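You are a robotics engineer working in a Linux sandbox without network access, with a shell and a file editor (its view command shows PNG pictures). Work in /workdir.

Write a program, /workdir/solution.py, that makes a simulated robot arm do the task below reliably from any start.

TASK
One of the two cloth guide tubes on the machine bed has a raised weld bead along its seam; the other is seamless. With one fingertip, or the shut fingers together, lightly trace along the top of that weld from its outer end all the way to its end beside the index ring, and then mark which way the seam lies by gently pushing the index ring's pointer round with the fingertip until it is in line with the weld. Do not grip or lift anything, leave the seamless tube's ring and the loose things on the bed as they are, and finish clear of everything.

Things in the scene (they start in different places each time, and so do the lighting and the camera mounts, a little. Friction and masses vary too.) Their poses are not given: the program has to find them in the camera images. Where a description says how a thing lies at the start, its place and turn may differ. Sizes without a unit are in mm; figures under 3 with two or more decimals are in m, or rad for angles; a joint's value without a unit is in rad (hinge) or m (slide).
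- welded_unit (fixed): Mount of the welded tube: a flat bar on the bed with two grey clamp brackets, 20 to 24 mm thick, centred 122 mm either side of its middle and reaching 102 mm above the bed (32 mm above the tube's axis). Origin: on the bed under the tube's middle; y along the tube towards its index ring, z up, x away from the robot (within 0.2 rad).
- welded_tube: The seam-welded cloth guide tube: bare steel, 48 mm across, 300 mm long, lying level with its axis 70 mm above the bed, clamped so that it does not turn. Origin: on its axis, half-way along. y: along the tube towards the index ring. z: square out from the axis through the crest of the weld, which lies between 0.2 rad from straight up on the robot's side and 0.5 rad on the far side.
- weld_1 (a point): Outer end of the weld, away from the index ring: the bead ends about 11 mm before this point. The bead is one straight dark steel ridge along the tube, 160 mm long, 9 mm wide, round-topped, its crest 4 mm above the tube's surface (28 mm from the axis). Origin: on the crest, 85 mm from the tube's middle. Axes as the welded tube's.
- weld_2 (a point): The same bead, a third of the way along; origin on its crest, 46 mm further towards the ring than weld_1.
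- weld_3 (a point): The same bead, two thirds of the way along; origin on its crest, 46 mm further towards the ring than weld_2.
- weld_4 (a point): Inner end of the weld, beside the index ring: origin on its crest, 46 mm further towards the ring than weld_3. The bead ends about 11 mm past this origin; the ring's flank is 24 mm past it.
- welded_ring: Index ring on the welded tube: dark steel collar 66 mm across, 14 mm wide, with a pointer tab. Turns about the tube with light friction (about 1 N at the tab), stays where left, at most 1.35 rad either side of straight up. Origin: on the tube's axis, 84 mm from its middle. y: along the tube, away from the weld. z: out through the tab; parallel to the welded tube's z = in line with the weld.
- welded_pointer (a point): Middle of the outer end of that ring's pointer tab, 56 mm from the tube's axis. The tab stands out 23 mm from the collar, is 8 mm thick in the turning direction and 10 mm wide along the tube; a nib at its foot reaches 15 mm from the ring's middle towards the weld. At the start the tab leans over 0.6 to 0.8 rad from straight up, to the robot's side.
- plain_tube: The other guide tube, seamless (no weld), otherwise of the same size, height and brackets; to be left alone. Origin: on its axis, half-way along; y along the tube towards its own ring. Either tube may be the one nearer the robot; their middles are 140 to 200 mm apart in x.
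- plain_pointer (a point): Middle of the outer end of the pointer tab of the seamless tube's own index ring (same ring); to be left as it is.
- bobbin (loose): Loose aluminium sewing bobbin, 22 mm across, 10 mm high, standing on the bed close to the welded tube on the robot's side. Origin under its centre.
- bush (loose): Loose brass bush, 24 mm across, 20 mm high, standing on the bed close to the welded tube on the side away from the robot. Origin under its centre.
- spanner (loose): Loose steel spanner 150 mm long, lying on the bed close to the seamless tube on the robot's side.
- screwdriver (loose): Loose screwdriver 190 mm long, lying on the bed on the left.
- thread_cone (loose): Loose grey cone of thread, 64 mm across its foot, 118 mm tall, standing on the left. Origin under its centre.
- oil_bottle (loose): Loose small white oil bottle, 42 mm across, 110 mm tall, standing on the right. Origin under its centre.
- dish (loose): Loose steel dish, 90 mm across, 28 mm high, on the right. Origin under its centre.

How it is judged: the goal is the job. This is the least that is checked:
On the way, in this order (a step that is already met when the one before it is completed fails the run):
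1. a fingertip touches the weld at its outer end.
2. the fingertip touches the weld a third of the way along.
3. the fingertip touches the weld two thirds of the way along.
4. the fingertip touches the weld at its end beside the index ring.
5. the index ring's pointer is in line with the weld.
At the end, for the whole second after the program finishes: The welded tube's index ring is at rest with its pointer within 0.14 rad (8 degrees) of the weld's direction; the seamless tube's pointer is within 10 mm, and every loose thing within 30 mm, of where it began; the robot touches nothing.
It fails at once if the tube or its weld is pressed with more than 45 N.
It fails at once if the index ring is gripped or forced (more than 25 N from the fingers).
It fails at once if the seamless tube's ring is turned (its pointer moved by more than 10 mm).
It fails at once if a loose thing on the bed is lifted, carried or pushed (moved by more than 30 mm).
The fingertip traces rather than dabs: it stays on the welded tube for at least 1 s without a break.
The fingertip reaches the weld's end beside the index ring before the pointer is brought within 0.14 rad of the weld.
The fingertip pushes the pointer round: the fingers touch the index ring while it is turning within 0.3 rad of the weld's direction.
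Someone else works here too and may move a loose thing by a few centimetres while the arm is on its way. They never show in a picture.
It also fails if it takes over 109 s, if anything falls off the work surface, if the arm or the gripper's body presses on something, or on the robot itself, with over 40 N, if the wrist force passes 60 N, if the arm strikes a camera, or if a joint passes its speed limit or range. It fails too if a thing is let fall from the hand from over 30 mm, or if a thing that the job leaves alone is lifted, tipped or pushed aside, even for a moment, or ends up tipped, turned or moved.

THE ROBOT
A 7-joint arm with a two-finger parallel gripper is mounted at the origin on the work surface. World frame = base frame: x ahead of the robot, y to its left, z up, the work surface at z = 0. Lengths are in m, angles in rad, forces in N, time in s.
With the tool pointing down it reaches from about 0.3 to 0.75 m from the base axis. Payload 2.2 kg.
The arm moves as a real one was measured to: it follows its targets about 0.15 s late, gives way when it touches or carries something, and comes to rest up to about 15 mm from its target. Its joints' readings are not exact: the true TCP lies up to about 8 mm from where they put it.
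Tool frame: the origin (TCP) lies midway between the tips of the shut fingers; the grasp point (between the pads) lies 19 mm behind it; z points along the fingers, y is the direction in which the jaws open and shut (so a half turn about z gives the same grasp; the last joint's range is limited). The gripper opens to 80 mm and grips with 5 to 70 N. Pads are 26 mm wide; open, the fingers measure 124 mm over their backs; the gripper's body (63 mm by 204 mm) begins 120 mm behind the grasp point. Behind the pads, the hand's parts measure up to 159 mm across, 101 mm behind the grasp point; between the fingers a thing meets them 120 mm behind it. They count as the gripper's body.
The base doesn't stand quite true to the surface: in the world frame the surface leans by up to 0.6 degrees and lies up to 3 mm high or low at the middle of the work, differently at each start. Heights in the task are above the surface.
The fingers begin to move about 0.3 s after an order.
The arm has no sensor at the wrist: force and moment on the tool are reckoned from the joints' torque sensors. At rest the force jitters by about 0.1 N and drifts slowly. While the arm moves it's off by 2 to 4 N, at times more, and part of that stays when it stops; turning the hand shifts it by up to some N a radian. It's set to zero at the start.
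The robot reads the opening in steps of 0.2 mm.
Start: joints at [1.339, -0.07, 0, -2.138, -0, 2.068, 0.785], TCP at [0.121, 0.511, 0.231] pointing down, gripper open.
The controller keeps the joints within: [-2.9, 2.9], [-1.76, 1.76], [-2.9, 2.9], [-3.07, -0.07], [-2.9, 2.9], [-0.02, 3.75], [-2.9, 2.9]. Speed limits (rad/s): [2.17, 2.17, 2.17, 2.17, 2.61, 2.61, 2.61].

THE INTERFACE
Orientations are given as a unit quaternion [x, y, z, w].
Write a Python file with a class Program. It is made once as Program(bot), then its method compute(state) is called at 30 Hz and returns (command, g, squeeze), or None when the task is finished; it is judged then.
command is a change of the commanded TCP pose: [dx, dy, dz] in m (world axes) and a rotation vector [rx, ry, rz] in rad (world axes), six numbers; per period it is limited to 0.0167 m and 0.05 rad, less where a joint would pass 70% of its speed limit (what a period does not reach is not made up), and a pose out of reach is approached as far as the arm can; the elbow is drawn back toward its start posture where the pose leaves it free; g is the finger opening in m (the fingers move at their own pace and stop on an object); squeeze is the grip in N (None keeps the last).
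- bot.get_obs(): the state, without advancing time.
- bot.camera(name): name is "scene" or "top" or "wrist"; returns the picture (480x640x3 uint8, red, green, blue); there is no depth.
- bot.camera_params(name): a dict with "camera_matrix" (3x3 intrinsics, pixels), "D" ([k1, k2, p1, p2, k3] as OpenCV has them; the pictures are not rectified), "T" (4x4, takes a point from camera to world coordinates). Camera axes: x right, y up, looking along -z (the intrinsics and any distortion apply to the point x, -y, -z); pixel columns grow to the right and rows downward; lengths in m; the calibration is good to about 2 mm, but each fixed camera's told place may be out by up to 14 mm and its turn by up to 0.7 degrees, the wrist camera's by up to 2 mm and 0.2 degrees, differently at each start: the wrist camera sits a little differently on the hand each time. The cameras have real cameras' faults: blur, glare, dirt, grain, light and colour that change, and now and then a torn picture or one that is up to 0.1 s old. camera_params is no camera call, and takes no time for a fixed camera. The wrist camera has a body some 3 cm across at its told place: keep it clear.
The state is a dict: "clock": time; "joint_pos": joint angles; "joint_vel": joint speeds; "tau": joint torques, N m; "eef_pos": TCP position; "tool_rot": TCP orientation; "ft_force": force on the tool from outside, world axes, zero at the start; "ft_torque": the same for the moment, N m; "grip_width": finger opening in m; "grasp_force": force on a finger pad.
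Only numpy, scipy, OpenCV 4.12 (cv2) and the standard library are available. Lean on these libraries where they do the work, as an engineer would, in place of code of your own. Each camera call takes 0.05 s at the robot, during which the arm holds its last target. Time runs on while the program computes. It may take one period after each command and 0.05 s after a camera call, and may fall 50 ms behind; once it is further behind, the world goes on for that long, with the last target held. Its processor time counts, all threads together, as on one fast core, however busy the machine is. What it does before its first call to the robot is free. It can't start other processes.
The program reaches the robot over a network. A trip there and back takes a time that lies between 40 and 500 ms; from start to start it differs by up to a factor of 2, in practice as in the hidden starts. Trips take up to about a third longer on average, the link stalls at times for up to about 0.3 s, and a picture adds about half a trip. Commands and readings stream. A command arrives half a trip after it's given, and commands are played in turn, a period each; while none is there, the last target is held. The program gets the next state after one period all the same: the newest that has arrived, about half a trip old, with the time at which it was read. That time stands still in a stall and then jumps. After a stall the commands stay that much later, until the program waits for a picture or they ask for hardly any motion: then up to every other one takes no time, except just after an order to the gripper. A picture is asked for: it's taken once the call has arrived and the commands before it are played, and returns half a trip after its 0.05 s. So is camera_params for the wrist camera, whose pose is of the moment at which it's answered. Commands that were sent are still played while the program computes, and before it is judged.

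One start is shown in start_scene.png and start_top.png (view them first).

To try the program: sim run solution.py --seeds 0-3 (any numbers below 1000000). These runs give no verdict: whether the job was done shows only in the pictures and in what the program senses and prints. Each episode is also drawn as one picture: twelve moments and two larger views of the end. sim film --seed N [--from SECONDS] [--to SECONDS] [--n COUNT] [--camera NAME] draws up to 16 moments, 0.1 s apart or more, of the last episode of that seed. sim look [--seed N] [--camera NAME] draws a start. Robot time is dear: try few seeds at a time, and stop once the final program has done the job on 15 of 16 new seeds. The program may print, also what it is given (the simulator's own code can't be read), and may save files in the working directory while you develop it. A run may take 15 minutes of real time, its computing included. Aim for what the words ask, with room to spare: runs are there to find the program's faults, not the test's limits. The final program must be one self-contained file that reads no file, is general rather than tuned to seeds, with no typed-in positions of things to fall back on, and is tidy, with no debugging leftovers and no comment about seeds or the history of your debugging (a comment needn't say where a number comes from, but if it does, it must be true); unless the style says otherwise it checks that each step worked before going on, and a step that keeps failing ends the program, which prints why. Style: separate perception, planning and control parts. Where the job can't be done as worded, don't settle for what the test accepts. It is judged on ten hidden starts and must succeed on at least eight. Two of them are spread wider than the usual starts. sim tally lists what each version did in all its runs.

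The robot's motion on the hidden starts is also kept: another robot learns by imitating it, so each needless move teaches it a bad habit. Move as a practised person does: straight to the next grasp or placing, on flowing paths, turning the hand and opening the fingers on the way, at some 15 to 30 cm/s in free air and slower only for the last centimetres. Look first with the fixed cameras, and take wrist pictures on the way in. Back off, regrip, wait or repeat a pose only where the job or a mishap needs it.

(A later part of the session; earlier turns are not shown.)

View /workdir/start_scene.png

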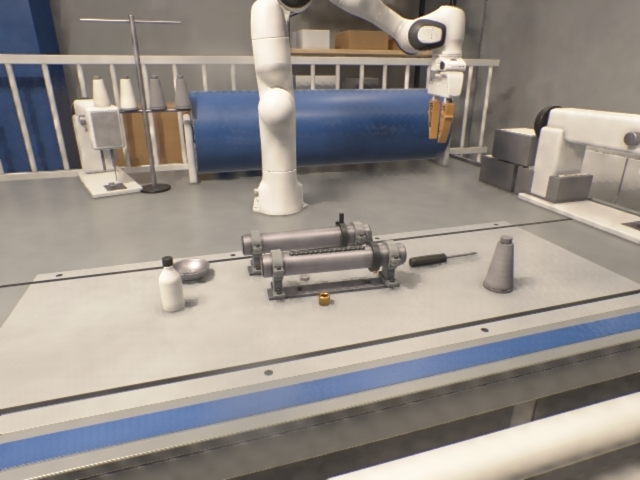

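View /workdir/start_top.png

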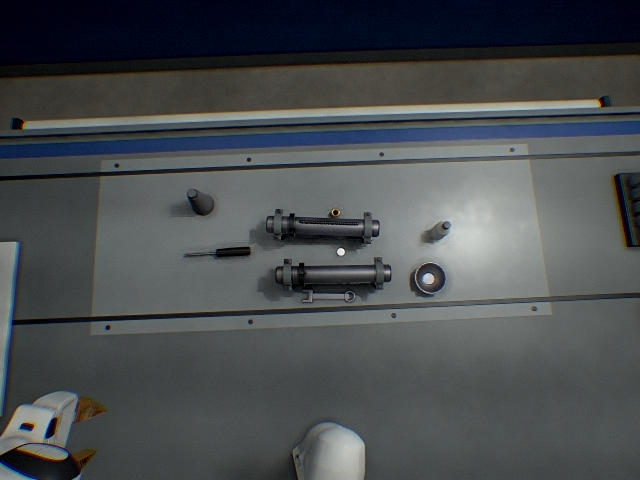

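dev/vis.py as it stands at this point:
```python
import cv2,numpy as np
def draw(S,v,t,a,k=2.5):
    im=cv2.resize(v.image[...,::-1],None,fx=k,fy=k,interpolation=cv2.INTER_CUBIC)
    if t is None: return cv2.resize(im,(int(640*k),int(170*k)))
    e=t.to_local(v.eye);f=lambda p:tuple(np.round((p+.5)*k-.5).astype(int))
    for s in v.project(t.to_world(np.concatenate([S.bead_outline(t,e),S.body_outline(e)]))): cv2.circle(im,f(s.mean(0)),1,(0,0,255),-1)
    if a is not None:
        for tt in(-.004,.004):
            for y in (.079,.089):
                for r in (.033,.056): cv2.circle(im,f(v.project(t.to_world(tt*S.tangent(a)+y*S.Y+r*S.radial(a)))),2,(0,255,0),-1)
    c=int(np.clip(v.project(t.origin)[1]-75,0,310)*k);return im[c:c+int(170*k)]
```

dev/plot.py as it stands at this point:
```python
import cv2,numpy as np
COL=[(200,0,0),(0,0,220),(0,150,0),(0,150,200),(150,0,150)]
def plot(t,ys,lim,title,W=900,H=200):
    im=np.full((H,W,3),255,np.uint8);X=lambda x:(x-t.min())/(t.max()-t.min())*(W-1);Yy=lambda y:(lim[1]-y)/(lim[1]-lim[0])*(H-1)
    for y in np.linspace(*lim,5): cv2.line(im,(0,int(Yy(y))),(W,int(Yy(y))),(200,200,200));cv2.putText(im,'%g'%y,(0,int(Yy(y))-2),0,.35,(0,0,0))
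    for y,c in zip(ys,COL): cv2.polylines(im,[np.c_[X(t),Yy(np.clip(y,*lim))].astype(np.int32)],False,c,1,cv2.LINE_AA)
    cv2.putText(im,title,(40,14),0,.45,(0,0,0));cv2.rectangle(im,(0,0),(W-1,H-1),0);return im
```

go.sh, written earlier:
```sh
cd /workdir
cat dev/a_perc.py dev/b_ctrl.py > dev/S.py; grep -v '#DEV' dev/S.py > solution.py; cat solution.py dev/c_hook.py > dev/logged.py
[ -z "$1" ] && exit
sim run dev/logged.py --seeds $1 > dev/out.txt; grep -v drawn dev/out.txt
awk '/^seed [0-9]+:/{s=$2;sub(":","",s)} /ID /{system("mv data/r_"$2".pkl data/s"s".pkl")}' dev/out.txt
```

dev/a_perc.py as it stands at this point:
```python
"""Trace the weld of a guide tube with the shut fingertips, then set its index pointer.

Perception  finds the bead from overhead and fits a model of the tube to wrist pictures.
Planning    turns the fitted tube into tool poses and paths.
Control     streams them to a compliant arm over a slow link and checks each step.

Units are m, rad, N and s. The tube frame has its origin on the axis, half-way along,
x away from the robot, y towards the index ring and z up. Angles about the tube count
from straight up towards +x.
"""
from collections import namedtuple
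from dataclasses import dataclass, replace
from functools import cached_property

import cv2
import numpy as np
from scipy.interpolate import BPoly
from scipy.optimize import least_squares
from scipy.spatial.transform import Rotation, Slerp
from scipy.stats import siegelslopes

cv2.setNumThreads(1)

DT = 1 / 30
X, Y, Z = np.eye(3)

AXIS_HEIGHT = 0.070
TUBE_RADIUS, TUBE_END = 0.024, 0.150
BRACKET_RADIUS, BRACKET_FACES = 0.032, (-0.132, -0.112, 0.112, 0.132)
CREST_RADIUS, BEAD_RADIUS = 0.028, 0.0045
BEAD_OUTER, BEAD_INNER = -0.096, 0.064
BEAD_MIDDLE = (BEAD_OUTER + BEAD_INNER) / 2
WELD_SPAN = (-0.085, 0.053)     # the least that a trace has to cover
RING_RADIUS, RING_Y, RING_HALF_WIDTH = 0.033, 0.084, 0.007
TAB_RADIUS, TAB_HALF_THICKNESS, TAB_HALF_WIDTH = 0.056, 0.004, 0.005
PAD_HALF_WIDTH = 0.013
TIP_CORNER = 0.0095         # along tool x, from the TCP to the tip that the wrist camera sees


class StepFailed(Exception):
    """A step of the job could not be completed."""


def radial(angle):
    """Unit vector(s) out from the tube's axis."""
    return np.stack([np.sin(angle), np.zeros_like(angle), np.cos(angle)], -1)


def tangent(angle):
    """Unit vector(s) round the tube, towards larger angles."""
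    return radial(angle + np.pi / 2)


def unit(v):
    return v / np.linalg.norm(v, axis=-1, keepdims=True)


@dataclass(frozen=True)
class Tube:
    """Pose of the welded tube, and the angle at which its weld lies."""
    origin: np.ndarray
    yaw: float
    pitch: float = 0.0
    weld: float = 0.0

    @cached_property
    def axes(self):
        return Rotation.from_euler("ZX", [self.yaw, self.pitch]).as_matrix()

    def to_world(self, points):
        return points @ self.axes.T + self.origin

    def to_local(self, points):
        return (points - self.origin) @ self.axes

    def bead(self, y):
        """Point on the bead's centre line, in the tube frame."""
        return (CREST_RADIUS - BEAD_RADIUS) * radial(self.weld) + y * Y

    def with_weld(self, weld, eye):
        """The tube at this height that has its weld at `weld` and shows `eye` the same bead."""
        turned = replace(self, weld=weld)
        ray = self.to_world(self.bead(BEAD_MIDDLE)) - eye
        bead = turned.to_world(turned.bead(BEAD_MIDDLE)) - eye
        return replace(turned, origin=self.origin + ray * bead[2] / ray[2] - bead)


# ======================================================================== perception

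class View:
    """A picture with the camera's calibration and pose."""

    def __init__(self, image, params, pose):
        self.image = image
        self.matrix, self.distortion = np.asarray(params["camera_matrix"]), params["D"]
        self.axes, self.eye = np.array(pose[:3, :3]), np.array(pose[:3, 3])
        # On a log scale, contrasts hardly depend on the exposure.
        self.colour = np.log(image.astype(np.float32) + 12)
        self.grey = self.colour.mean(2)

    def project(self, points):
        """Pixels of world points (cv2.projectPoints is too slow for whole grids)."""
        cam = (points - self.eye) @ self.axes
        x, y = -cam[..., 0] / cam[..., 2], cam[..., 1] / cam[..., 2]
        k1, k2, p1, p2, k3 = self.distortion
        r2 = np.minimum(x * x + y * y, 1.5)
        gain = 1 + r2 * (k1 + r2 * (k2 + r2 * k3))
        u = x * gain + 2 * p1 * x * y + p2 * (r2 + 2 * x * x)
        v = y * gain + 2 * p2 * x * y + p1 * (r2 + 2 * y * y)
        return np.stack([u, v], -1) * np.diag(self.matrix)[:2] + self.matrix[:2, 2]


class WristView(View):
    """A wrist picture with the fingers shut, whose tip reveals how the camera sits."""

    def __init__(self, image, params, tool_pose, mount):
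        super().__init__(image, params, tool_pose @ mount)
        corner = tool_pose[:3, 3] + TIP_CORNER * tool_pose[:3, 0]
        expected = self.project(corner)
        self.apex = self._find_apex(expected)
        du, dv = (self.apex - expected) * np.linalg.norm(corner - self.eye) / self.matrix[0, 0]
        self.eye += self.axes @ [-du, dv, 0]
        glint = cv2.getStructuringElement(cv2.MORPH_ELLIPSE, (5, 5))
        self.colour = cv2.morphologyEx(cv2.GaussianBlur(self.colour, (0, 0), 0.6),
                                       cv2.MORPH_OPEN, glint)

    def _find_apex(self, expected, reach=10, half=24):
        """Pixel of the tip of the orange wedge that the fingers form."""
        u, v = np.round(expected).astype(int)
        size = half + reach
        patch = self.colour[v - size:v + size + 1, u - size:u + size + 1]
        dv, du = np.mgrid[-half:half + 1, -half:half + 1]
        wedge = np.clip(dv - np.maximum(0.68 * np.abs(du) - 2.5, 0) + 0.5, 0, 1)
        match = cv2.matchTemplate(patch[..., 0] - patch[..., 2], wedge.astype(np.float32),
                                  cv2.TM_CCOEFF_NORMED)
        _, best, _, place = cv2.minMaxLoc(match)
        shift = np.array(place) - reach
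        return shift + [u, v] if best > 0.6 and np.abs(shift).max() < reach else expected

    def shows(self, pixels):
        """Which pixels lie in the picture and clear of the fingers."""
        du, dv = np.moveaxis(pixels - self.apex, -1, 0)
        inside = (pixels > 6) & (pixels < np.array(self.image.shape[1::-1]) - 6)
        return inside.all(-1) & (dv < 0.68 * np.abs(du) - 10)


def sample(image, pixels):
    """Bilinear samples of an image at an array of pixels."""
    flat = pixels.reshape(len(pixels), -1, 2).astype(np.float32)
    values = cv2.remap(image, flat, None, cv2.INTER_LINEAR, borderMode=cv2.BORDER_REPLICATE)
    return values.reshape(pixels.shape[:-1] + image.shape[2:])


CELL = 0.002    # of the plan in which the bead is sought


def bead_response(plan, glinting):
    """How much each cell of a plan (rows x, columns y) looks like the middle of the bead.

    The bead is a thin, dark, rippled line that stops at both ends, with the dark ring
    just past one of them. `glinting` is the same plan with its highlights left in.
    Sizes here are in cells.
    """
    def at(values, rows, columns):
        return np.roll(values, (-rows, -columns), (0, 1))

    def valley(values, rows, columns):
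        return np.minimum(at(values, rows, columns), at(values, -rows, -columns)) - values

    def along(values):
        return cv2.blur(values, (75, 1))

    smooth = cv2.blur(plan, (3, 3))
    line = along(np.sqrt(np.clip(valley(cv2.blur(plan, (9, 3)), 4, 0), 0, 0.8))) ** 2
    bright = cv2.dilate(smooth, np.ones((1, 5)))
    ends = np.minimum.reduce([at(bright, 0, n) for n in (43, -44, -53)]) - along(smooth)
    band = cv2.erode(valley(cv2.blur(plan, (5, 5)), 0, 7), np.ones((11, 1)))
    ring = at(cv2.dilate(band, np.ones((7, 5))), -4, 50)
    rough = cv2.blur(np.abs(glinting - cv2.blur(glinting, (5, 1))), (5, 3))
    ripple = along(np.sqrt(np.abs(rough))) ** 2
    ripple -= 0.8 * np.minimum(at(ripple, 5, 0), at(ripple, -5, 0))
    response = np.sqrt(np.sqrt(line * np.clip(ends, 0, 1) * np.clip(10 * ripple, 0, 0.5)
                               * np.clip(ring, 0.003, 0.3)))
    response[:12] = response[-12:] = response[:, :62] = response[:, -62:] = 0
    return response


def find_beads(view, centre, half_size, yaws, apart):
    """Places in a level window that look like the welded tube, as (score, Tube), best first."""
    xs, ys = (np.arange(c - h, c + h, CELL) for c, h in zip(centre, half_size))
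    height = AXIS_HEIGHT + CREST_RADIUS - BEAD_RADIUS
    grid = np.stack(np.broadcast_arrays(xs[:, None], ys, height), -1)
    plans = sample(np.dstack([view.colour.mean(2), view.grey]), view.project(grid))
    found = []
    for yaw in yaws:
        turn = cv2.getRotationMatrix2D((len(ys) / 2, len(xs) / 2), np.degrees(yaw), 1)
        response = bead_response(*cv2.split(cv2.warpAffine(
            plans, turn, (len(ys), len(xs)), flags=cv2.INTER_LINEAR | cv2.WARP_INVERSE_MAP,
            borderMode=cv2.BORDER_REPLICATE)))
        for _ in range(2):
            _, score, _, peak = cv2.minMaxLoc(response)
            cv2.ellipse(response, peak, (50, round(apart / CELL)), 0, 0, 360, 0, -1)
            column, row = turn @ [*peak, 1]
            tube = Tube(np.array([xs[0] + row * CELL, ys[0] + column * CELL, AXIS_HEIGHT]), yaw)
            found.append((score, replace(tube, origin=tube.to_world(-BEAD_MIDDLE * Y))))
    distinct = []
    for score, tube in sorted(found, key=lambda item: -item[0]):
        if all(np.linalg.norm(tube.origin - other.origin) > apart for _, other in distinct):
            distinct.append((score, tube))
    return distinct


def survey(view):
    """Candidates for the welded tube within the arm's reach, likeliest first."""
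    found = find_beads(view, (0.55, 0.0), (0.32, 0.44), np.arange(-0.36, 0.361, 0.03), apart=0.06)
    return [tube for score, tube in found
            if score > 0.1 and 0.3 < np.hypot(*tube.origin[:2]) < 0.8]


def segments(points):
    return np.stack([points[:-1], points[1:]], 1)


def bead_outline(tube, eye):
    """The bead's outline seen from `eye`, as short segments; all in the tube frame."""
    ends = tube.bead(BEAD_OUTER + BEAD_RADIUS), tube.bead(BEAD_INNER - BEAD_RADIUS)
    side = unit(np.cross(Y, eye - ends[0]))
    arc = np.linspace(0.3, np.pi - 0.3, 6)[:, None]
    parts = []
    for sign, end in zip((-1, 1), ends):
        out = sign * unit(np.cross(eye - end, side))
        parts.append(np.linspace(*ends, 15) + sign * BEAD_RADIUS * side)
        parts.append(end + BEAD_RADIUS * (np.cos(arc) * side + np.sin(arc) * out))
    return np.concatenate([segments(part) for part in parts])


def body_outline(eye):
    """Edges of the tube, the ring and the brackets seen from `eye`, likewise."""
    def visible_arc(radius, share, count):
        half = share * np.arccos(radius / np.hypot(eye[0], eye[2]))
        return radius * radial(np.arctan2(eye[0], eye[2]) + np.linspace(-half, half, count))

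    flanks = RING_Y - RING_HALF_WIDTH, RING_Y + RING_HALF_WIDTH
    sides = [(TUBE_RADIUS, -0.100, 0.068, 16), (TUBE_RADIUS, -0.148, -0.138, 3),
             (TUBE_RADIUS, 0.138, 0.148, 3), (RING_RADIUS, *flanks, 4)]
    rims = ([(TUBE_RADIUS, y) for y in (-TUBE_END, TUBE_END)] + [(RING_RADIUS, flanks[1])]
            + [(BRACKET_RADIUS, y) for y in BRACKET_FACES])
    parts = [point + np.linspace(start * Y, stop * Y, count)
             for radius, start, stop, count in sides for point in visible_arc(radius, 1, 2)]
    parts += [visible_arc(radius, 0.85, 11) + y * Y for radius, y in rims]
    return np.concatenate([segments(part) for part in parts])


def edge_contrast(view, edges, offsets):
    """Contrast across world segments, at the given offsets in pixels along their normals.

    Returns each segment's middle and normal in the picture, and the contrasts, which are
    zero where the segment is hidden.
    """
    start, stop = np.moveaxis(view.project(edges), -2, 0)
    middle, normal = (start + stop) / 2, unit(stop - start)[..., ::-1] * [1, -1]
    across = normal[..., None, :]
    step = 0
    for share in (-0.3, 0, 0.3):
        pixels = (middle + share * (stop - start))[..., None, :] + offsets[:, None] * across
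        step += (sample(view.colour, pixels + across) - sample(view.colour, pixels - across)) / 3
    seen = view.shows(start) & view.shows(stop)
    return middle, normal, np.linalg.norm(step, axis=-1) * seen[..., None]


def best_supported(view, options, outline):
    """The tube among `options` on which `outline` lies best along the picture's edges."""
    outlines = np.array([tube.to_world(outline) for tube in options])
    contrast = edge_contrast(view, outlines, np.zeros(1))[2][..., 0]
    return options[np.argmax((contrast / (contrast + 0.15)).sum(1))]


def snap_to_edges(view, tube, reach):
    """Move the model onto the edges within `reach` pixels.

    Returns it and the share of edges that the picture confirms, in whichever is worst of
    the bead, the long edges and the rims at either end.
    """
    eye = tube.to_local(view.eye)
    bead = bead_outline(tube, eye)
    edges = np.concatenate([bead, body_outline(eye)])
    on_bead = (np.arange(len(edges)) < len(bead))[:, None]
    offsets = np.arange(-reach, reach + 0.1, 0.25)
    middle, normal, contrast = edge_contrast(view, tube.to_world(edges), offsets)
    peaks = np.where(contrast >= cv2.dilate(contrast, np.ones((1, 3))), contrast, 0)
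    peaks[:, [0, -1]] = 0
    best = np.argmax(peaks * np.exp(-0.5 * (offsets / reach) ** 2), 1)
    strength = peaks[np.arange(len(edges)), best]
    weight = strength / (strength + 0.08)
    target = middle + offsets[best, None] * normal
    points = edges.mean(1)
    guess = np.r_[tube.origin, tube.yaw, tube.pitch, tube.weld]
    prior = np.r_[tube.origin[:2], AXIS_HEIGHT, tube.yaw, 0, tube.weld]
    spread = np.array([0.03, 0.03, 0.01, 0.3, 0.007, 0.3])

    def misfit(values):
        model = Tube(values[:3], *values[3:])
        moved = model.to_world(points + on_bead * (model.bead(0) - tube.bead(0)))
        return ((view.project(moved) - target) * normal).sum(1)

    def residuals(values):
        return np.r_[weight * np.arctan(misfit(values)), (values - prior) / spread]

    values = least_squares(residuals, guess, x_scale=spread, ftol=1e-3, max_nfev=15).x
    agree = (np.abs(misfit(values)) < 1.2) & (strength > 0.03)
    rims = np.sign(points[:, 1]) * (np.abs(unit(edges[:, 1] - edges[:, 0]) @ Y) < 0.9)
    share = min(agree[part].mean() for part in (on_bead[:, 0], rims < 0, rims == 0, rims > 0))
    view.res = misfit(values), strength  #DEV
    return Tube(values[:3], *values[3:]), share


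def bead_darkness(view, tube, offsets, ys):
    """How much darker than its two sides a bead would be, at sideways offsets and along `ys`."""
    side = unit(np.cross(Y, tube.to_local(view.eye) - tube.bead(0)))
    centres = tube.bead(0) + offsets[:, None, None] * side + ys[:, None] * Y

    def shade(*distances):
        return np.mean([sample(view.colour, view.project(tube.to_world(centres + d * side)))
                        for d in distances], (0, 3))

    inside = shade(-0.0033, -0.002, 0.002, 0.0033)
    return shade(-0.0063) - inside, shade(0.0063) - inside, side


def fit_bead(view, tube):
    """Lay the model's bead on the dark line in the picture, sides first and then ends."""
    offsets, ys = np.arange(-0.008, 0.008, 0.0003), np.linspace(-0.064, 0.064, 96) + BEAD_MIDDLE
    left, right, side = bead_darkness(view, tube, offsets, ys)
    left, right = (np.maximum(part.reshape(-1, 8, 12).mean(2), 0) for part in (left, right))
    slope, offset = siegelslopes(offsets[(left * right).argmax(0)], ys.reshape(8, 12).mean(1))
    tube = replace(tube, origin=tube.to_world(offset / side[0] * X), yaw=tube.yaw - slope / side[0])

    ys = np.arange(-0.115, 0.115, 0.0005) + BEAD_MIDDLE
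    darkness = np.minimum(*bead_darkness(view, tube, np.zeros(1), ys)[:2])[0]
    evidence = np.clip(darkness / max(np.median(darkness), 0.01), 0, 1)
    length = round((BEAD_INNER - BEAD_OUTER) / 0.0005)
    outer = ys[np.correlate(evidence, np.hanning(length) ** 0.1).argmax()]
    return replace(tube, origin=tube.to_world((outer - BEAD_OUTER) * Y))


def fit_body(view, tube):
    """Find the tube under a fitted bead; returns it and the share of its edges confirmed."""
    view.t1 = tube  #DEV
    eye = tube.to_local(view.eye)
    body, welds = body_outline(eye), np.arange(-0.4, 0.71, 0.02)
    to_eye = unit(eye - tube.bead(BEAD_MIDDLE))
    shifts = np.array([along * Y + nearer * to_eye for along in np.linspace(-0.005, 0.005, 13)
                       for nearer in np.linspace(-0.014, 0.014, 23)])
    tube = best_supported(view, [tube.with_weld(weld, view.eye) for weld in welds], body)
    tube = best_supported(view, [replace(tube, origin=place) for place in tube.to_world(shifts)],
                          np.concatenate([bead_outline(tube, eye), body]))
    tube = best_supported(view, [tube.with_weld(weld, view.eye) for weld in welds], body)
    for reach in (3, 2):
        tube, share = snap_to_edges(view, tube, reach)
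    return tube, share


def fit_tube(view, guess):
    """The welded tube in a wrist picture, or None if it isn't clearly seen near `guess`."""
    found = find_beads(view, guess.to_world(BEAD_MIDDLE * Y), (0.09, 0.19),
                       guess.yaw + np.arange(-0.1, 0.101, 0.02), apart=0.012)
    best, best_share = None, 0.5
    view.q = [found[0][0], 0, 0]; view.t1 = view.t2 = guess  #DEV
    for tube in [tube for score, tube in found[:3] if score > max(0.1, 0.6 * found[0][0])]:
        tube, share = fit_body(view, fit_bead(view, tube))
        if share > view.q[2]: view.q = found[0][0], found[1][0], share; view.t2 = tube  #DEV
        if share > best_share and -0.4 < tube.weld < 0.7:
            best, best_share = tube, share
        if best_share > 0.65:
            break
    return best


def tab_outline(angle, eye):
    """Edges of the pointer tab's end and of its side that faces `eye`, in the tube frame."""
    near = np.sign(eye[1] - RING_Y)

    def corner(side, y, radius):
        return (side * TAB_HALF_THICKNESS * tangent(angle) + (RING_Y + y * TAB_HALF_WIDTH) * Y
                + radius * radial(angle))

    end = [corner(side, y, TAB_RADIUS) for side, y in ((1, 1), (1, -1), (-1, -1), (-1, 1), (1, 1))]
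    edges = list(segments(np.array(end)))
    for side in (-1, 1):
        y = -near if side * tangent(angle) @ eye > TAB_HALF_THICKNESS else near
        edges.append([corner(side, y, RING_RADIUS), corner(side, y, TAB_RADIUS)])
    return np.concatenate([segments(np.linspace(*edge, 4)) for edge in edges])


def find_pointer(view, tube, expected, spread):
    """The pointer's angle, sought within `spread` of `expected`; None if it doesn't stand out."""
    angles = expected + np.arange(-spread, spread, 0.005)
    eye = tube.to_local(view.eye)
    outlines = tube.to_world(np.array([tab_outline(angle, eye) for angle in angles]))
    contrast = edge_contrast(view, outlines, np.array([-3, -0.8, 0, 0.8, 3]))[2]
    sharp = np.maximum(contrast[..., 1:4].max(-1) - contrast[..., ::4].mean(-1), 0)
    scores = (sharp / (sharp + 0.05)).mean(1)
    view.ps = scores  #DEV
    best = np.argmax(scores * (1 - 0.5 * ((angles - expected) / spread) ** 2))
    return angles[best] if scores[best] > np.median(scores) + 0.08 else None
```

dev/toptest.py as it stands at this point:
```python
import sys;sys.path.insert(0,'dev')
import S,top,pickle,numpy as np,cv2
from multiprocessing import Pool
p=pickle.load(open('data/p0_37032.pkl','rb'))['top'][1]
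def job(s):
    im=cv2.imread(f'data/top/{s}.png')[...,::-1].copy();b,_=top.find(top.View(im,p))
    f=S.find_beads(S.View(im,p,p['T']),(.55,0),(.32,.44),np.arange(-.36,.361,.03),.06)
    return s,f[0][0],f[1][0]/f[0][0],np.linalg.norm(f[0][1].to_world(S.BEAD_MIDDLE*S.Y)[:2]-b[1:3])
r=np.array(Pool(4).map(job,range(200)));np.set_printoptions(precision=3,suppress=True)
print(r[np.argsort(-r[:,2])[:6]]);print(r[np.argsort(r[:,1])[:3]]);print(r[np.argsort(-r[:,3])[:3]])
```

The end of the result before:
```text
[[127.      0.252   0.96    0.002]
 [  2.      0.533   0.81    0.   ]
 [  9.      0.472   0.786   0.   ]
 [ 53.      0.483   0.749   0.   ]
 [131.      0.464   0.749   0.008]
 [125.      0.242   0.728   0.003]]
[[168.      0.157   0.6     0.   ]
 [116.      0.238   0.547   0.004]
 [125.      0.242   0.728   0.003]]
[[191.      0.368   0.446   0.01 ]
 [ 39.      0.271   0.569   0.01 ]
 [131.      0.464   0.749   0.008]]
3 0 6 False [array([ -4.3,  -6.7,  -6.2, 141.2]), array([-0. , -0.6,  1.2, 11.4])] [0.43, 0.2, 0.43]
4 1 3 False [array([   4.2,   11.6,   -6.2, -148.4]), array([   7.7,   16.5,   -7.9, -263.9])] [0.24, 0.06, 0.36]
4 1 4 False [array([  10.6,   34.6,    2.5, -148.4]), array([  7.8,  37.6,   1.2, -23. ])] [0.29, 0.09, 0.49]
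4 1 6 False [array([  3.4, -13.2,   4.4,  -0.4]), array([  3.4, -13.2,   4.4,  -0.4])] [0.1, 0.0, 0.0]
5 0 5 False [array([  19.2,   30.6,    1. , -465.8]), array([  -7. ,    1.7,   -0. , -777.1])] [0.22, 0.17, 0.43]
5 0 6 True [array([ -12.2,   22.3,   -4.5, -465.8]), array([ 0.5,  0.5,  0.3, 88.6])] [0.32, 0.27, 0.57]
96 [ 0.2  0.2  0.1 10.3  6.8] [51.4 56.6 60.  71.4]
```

```bash
cd /workdir; python3 - <<'E'
def rep(a,b):
    global s
    assert s.count(a)==1,a
    s=s.replace(a,b)
s=open('dev/a_perc.py').read()
a=s.index("def bead_response");b=s.index("def find_beads")
s=s[:a]+'''def at(values, rows, columns):
    """For each cell, the value that many rows and columns further on."""
    return np.roll(values, (-rows, -columns), (0, 1))


def valley(values, rows, columns):
    """How much lower each cell is than both cells at that offset."""
    return np.minimum(at(values, rows, columns), at(values, -rows, -columns)) - values


def bead_response(plan, glinting):
    """How much each cell of a plan (rows x, columns y) looks like the middle of the bead.

    The bead is a thin, dark, rippled line that stops at both ends. `glinting` is the same
    plan with its highlights left in. Sizes here are in cells.
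    """
    def along(values):
        return cv2.blur(values, (75, 1))

    line = along(np.sqrt(np.clip(valley(cv2.blur(plan, (9, 3)), 4, 0), 0, 0.8))) ** 2
    smooth = cv2.blur(plan, (3, 3))
    bright = cv2.dilate(smooth, np.ones((1, 5)))
    ends = np.minimum.reduce([at(bright, 0, n) for n in (43, -44, -53)]) - along(smooth)
    rough = cv2.blur(np.abs(glinting - cv2.blur(glinting, (5, 1))), (5, 3))
    ripple = along(np.sqrt(np.abs(rough))) ** 2
    ripple -= 0.8 * np.minimum(at(ripple, 5, 0), at(ripple, -5, 0))
    return np.cbrt(line * np.clip(ends, 0, 1) * np.clip(10 * ripple, 0, 0.5))


def bead_and_ring_response(plan, glinting):
    """The same, favouring beads with the dark band of an index ring just past their end."""
    band = cv2.erode(valley(cv2.blur(plan, (5, 5)), 0, 7), np.ones((11, 1)))
    ring = at(cv2.dilate(band, np.ones((7, 5))), -4, 50)
    return bead_response(plan, glinting) * np.cbrt(np.clip(ring / 0.25, 0.01, 1))


'''+s[b:]
rep("def find_beads(view, centre, half_size, yaws, apart):","def find_beads(view, respond, centre, half_size, yaws, apart):")
rep("response = bead_response(*cv2","response = respond(*cv2")
rep("        for _ in range(2):\n            _, score","        response[:12] = response[-12:] = response[:, :62] = response[:, -62:] = 0\n        for _ in range(2):\n            _, score")
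rep("find_beads(view, (0.55, 0.0), (0.32, 0.44), np","find_beads(view, bead_and_ring_response, (0.55, 0.0), (0.32, 0.44),\n                       np")
rep("find_beads(view, guess.to_world","find_beads(view, bead_response, guess.to_world")
rep("np.median(darkness)","np.percentile(darkness, 60)")
open('dev/a_perc.py','w').write(s)
E
sed -i "s/p\['T'\]),(.55/p['T']),S.bead_and_ring_response,(.55/" dev/toptest.py
bash dev/go.sh; export OMP_NUM_THREADS=1; python3 dev/toptest.py; python3 dev/stress.py 0 1 2 3 4 5 && bash dev/go.sh 6-11 && python3 dev/pl.py 6 7 8 9 10 11
```

View /workdir/dev/m.png

View /workdir/dev/m2.png

```text
[[127.      0.252   0.947   0.002]
 [  2.      0.645   0.783   0.   ]
 [  9.      0.55    0.771   0.   ]
 [131.      0.537   0.722   0.008]
 [ 35.      0.491   0.692   0.   ]
 [160.      0.695   0.673   0.   ]]
[[168.      0.135   0.506   0.   ]
 [116.      0.234   0.447   0.004]
 [125.      0.24    0.617   0.003]]
[[191.      0.394   0.362   0.01 ]
 [ 39.      0.262   0.473   0.01 ]
 [ 53.      0.582   0.662   0.01 ]]
3 0 6 False [array([ -4.1, -10.8,  -6.2, 141.2]), array([-14.7,  -7.3, -18.8, 511.7])] [0.48, 0.32, 0.37]
3 1 3 False [array([ -4. , -11.4,  -6.2, 123.2]), array([ -1.5,  -9.8, -19.5, -78.3])] [0.31, 0.2, 0.43]
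3 1 5 False [array([ 19.3,   2.4,  -2.3, 123.2]), array([-15.7, -14.3, -10.1, 588.2])] [0.28, 0.17, 0.49]
4 0 3 False [array([   3.6,    6.6,   -7.7, -148.7]), array([-0.5,  1.5, -2.3, -7.8])] [0.21, 0.12, 0.29]
4 0 4 True [array([ -38.9,   91. ,    5.7, -148.7]), array([  4.2,   5.4,  13.6, -66.5])] [0.27, 0.16, 0.54]
4 1 no base fit
5 0 5 False [array([  25. ,   61.2,    1. , -465.8]), array([  20.3,   57.3,    8.3, -253.2])] [0.43, 0.25, 0.09]
88 [0.5 0.6 1.5 8.4 7. ] [51.4 54.3 60.  71.4]
seed 6: ran (20.32 s, 0.41 s of it while the program computed)
  peaks (forces smoothed over 0.04 s; joint_speed as a share of its limit): {'wrist_N': 3.24, 'joint_speed': 0.29}
  printed:
    Weld traced; the pointer is +0.037 rad from its line.
    ID 26052
seed 7: ran (19.19 s, 0.43 s of it while the program computed)
  peaks (forces smoothed over 0.04 s; joint_speed as a share of its limit): {'wrist_N': 5.77, 'joint_speed': 0.34}
  printed:
    Weld traced; the pointer is +0.042 rad from its line.
    ID 51732
seed 8: ran (20.39 s, 0.38 s of it while the program computed)
  peaks (forces smoothed over 0.04 s; joint_speed as a share of its limit): {'wrist_N': 7.58, 'joint_speed': 0.35}
  printed:
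    Weld traced; the pointer is +0.011 rad from its line.
    ID 63177
seed 9: ran (19.46 s, 0.42 s of it while the program computed)
  peaks (forces smoothed over 0.04 s; joint_speed as a share of its limit): {'wrist_N': 8.34, 'joint_speed': 0.35}
  printed:
    Weld traced; the pointer is +0.006 rad from its line.
    ID 40162
seed 10: ran (31.03 s, 3.77 s of it while the program computed)
  peaks (forces smoothed over 0.04 s; joint_speed as a share of its limit): {'wrist_N': 1.02, 'joint_speed': 0.52}
  printed:
    Stopped: no tube with a weld and a pointer could be made out.
    ID 61225
seed 11: ran (18.87 s, 0.38 s of it while the program computed)
  peaks (forces smoothed over 0.04 s; joint_speed as a share of its limit): {'wrist_N': 2.87, 'joint_speed': 0.27}
  printed:
    Weld traced; the pointer is +0.025 rad from its line.
    ID 80149
6 run
   6 T 18.2 dl 0.47 x 0.46 w -0.12 p0 -0.77 | y -88..59 lat -1.0 +1.9 up -3.0 on 1.00 pad 0.6/1.7 | touch-p0 -0.061 y 84 pad 1.6 amax-w -0.004 dw -0.017 err +0.037 pics 3
   7 T 17.2 dl 0.37 x 0.58 w +0.10 p0 -0.75 | y -87..59 lat -2.3 +1.8 up -1.0 on 1.00 pad 0.6/3.2 | touch-p0 +0.007 y 85 pad 0.6 amax-w +0.065 dw +0.023 err +0.042 pics 3
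   8 T 18.5 dl 0.42 x 0.61 w +0.11 p0 -0.73 | y -87..57 lat -0.7 +1.5 up -0.6 on 1.00 pad 0.8/4.3 | touch-p0 -0.035 y 81 pad 0.7 amax-w -0.003 dw -0.001 err +0.011 pics 3
   9 T 17.6 dl 0.39 x 0.61 w +0.08 p0 -0.69 | y -87..57 lat -0.2 +2.3 up -1.2 on 1.00 pad 0.8/5.2 | touch-p0 -0.033 y 83 pad 0.7 amax-w -0.001 dw -0.001 err +0.006 pics 3
Traceback (most recent call last):
  File "/workdir/dev/pl.py", line 10, in <module>
    d=pickle.load(open(f'data/s{sd}.pkl','rb'));f0=next(f for f in d['fits'] if f[2] is not None);t=S.Tube(*f0[1]);L=d['log']
                                                   ~~~~^^^^^^^^^^^^^^^^^^^^^^^^^^^^^^^^^^^^^^^^^^
StopIteration
```

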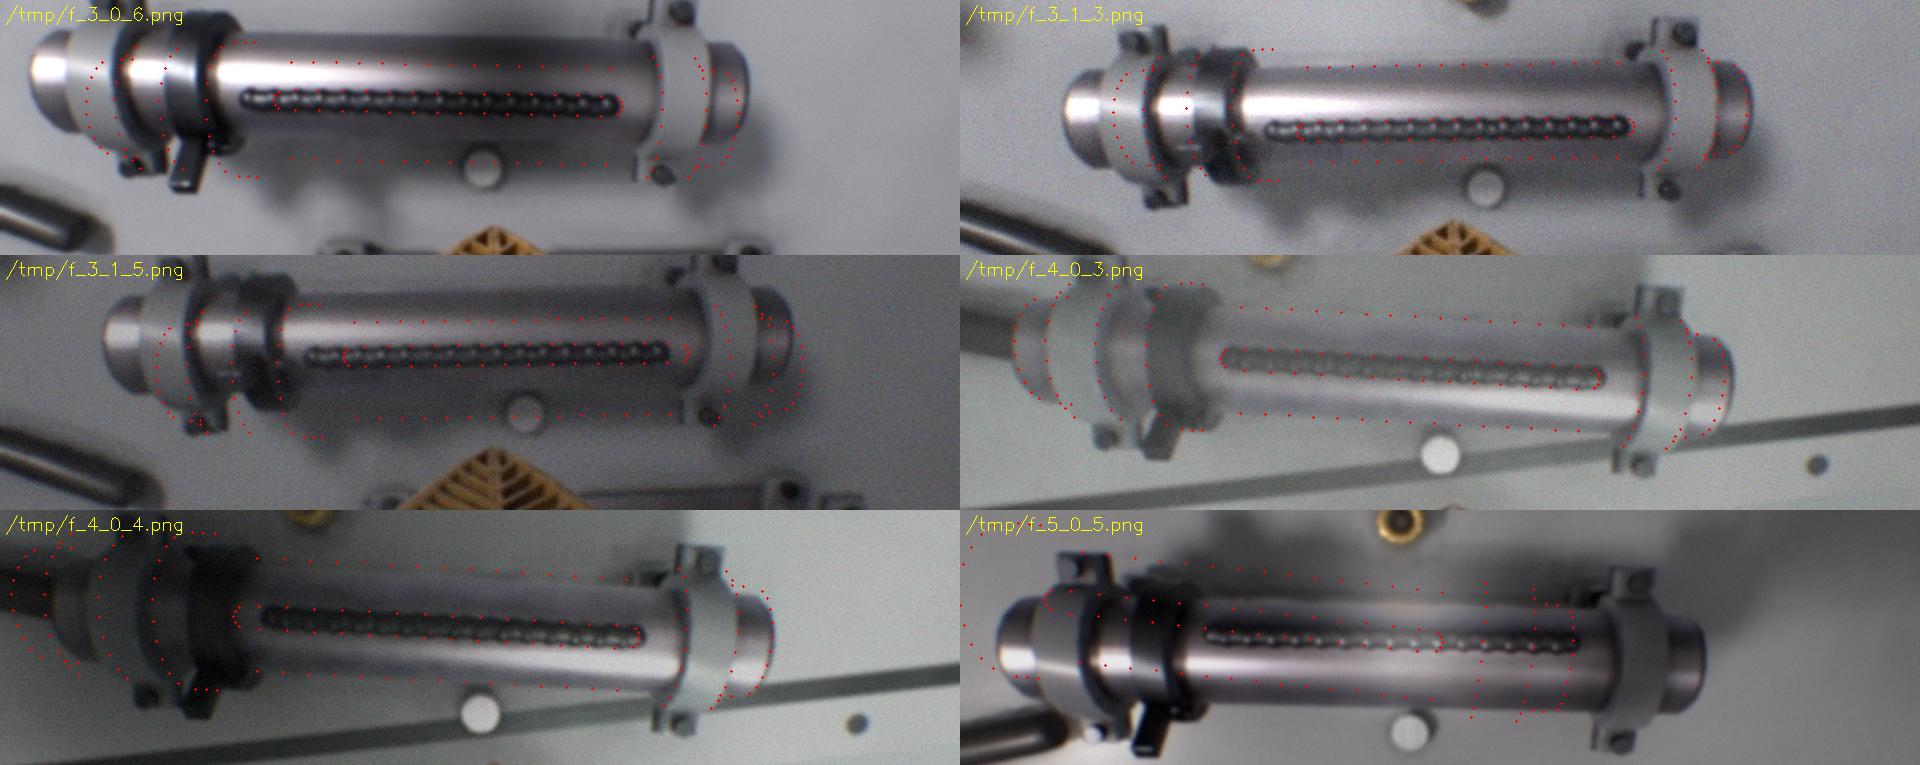

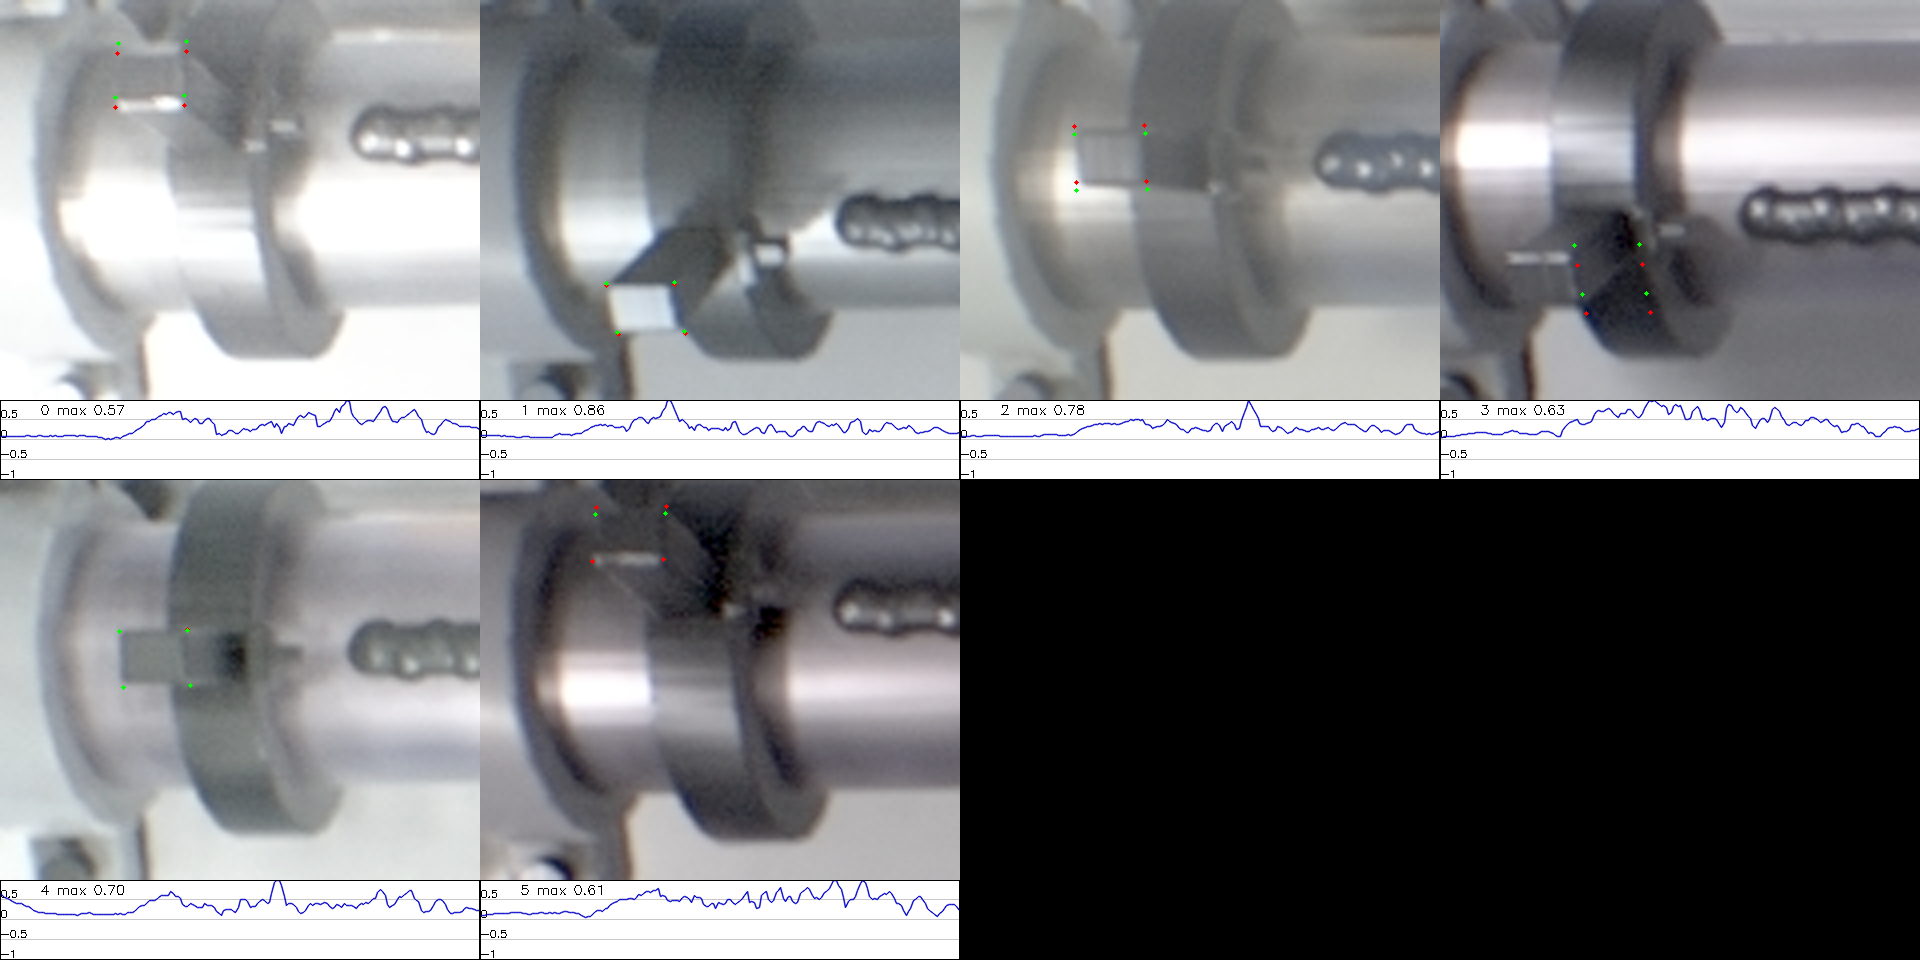

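```bash
cd /workdir; cat > dev/t3.py <<'E'
import sys;sys.path.insert(0,'dev')
import S,pickle,numpy as np,cv2
from vis import draw;from plot import plot
from scipy.spatial.transform import Rotation as R
def TP(st):
    T=np.eye(4);T[:3,:3]=R.from_quat(st['tool_rot']).as_matrix();T[:3,3]=st['eef_pos'];return T
out=[]
for sd,n in ((10,1),(10,2),(4,-1),(3,-1),(5,1)):
    d=pickle.load(open(f'data/s{sd}.pkl','rb'));g=S.Tube(*d['fits'][0][0]);w=d['pics'][n];v=S.WristView(w[1],d['lens'],TP(w[2]),d['mount'])
    F=S.find_beads(v,S.bead_response,g.to_world(S.BEAD_MIDDLE*S.Y),(.09,.19),g.yaw+np.arange(-.1,.101,.02),.012);t0=F[0][1];t=S.fit_bead(v,t0);t2,sh=S.fit_body(v,t)
    print(sd,[(round(s,2),(x.origin*1e3).round(),round(x.yaw,2)) for s,x in F[:3]],t,t2,sh,d['fits'][0][1:],sep='\n  ')
    ys=np.arange(.115,-.115,-.0005)+S.BEAD_MIDDLE;l,r,_=S.bead_darkness(v,t,np.zeros(1),ys)
    out.append(np.hstack([draw(S,v,t,None,1.5),plot(-ys,[l[0],r[0]],(-1,1.5),'',900,255)]))
cv2.imwrite('dev/m.png',np.vstack(out))
E
python3 dev/t3.py
```

View /workdir/dev/m.png

```text
10
  [(0.41, array([562.,  39.,  70.]), np.float64(-0.18)), (0.39, array([558.,  13.,  70.]), np.float64(-0.12)), (0.32, array([554.,  -4.,  70.]), np.float64(-0.08))]
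  Tube(origin=array([0.56620922, 0.04503223, 0.07      ]), yaw=np.float64(-0.17999999999999977), pitch=0.0, weld=0.0)
  Tube(origin=array([0.54994293, 0.04221193, 0.07119075]), yaw=np.float64(-0.16551487928994238), pitch=np.float64(0.0031952446260362544), weld=np.float64(0.7453387694097658))
  0.2857142857142857
  (None, None)
10
  [(0.42, array([562.,  39.,  70.]), np.float64(-0.18)), (0.35, array([558.,  15.,  70.]), np.float64(-0.1)), (0.32, array([554.,  -4.,  70.]), np.float64(-0.08))]
  Tube(origin=array([0.56616028, 0.04858882, 0.07      ]), yaw=np.float64(-0.22283419655932646), pitch=0.0, weld=0.0)
  Tube(origin=array([0.55839465, 0.04391239, 0.08510138]), yaw=np.float64(-0.2166278893526169), pitch=np.float64(0.0024274535781689177), weld=np.float64(0.35700897799466097))
  0.17777777777777778
  (None, None)
4
  [(0.44, array([451.,  51.,  70.]), np.float64(-0.19)), (0.4, array([457.,  89.,  70.]), np.float64(-0.13)), (0.33, array([461., 101.,  70.]), np.float64(-0.25))]
  Tube(origin=array([0.4524697 , 0.07264408, 0.07      ]), yaw=np.float64(-0.18999999999999978), pitch=0.0, weld=0.0)
  Tube(origin=array([0.45368755, 0.07492612, 0.05736262]), yaw=np.float64(-0.1963984797524764), pitch=np.float64(-0.00048438784797361875), weld=np.float64(-0.12636755112006734))
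  0.37142857142857144
  ((array([0.4460255 , 0.04754723, 0.07610611]), np.float64(-0.19686845003271722), np.float64(-0.0005380462143725172), np.float64(0.14802518623695982)), np.float64(-0.6299999999999997))
3
  [(0.43, array([585.,  65.,  70.]), np.float64(-0.01)), (0.41, array([579., 121.,  70.]), np.float64(0.13)), (0.15, array([613.,  33.,  70.]), np.float64(0.13))]
  Tube(origin=array([0.58569125, 0.06944022, 0.07      ]), yaw=np.float64(0.008829905275401721), pitch=0.0, weld=0.0)
  Tube(origin=array([0.5889842 , 0.07099281, 0.0727691 ]), yaw=np.float64(0.008565513032672901), pitch=np.float64(4.824755927850804e-05), weld=np.float64(-0.1227284793092273))
  0.6944444444444444
  ((array([0.59020091, 0.0705458 , 0.07264394]), np.float64(0.008061334437492967), np.float64(0.0012904190034038886), np.float64(-0.14171465558242918)), np.float64(-0.7399999999999998))
5
  [(0.5, array([584.,  23.,  70.]), np.float64(-0.09)), (0.43, array([596.,  83.,  70.]), np.float64(-0.19)), (0.4, array([583.,   6.,  70.]), np.float64(-0.05))]
  Tube(origin=array([0.58419868, 0.02913255, 0.07      ]), yaw=np.float64(-0.11242358494541352), pitch=0.0, weld=0.0)
  Tube(origin=array([0.57324379, 0.03119737, 0.07305981]), yaw=np.float64(-0.108920220664545), pitch=np.float64(0.0025677252502155417), weld=np.float64(0.4669015633498129))
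  0.7777777777777778
  ((array([0.57330394, 0.03112779, 0.07344625]), np.float64(-0.10830390670990825), np.float64(0.00014636532596287645), np.float64(0.46525441245457533)), np.float64(-0.6899999999999997))
```

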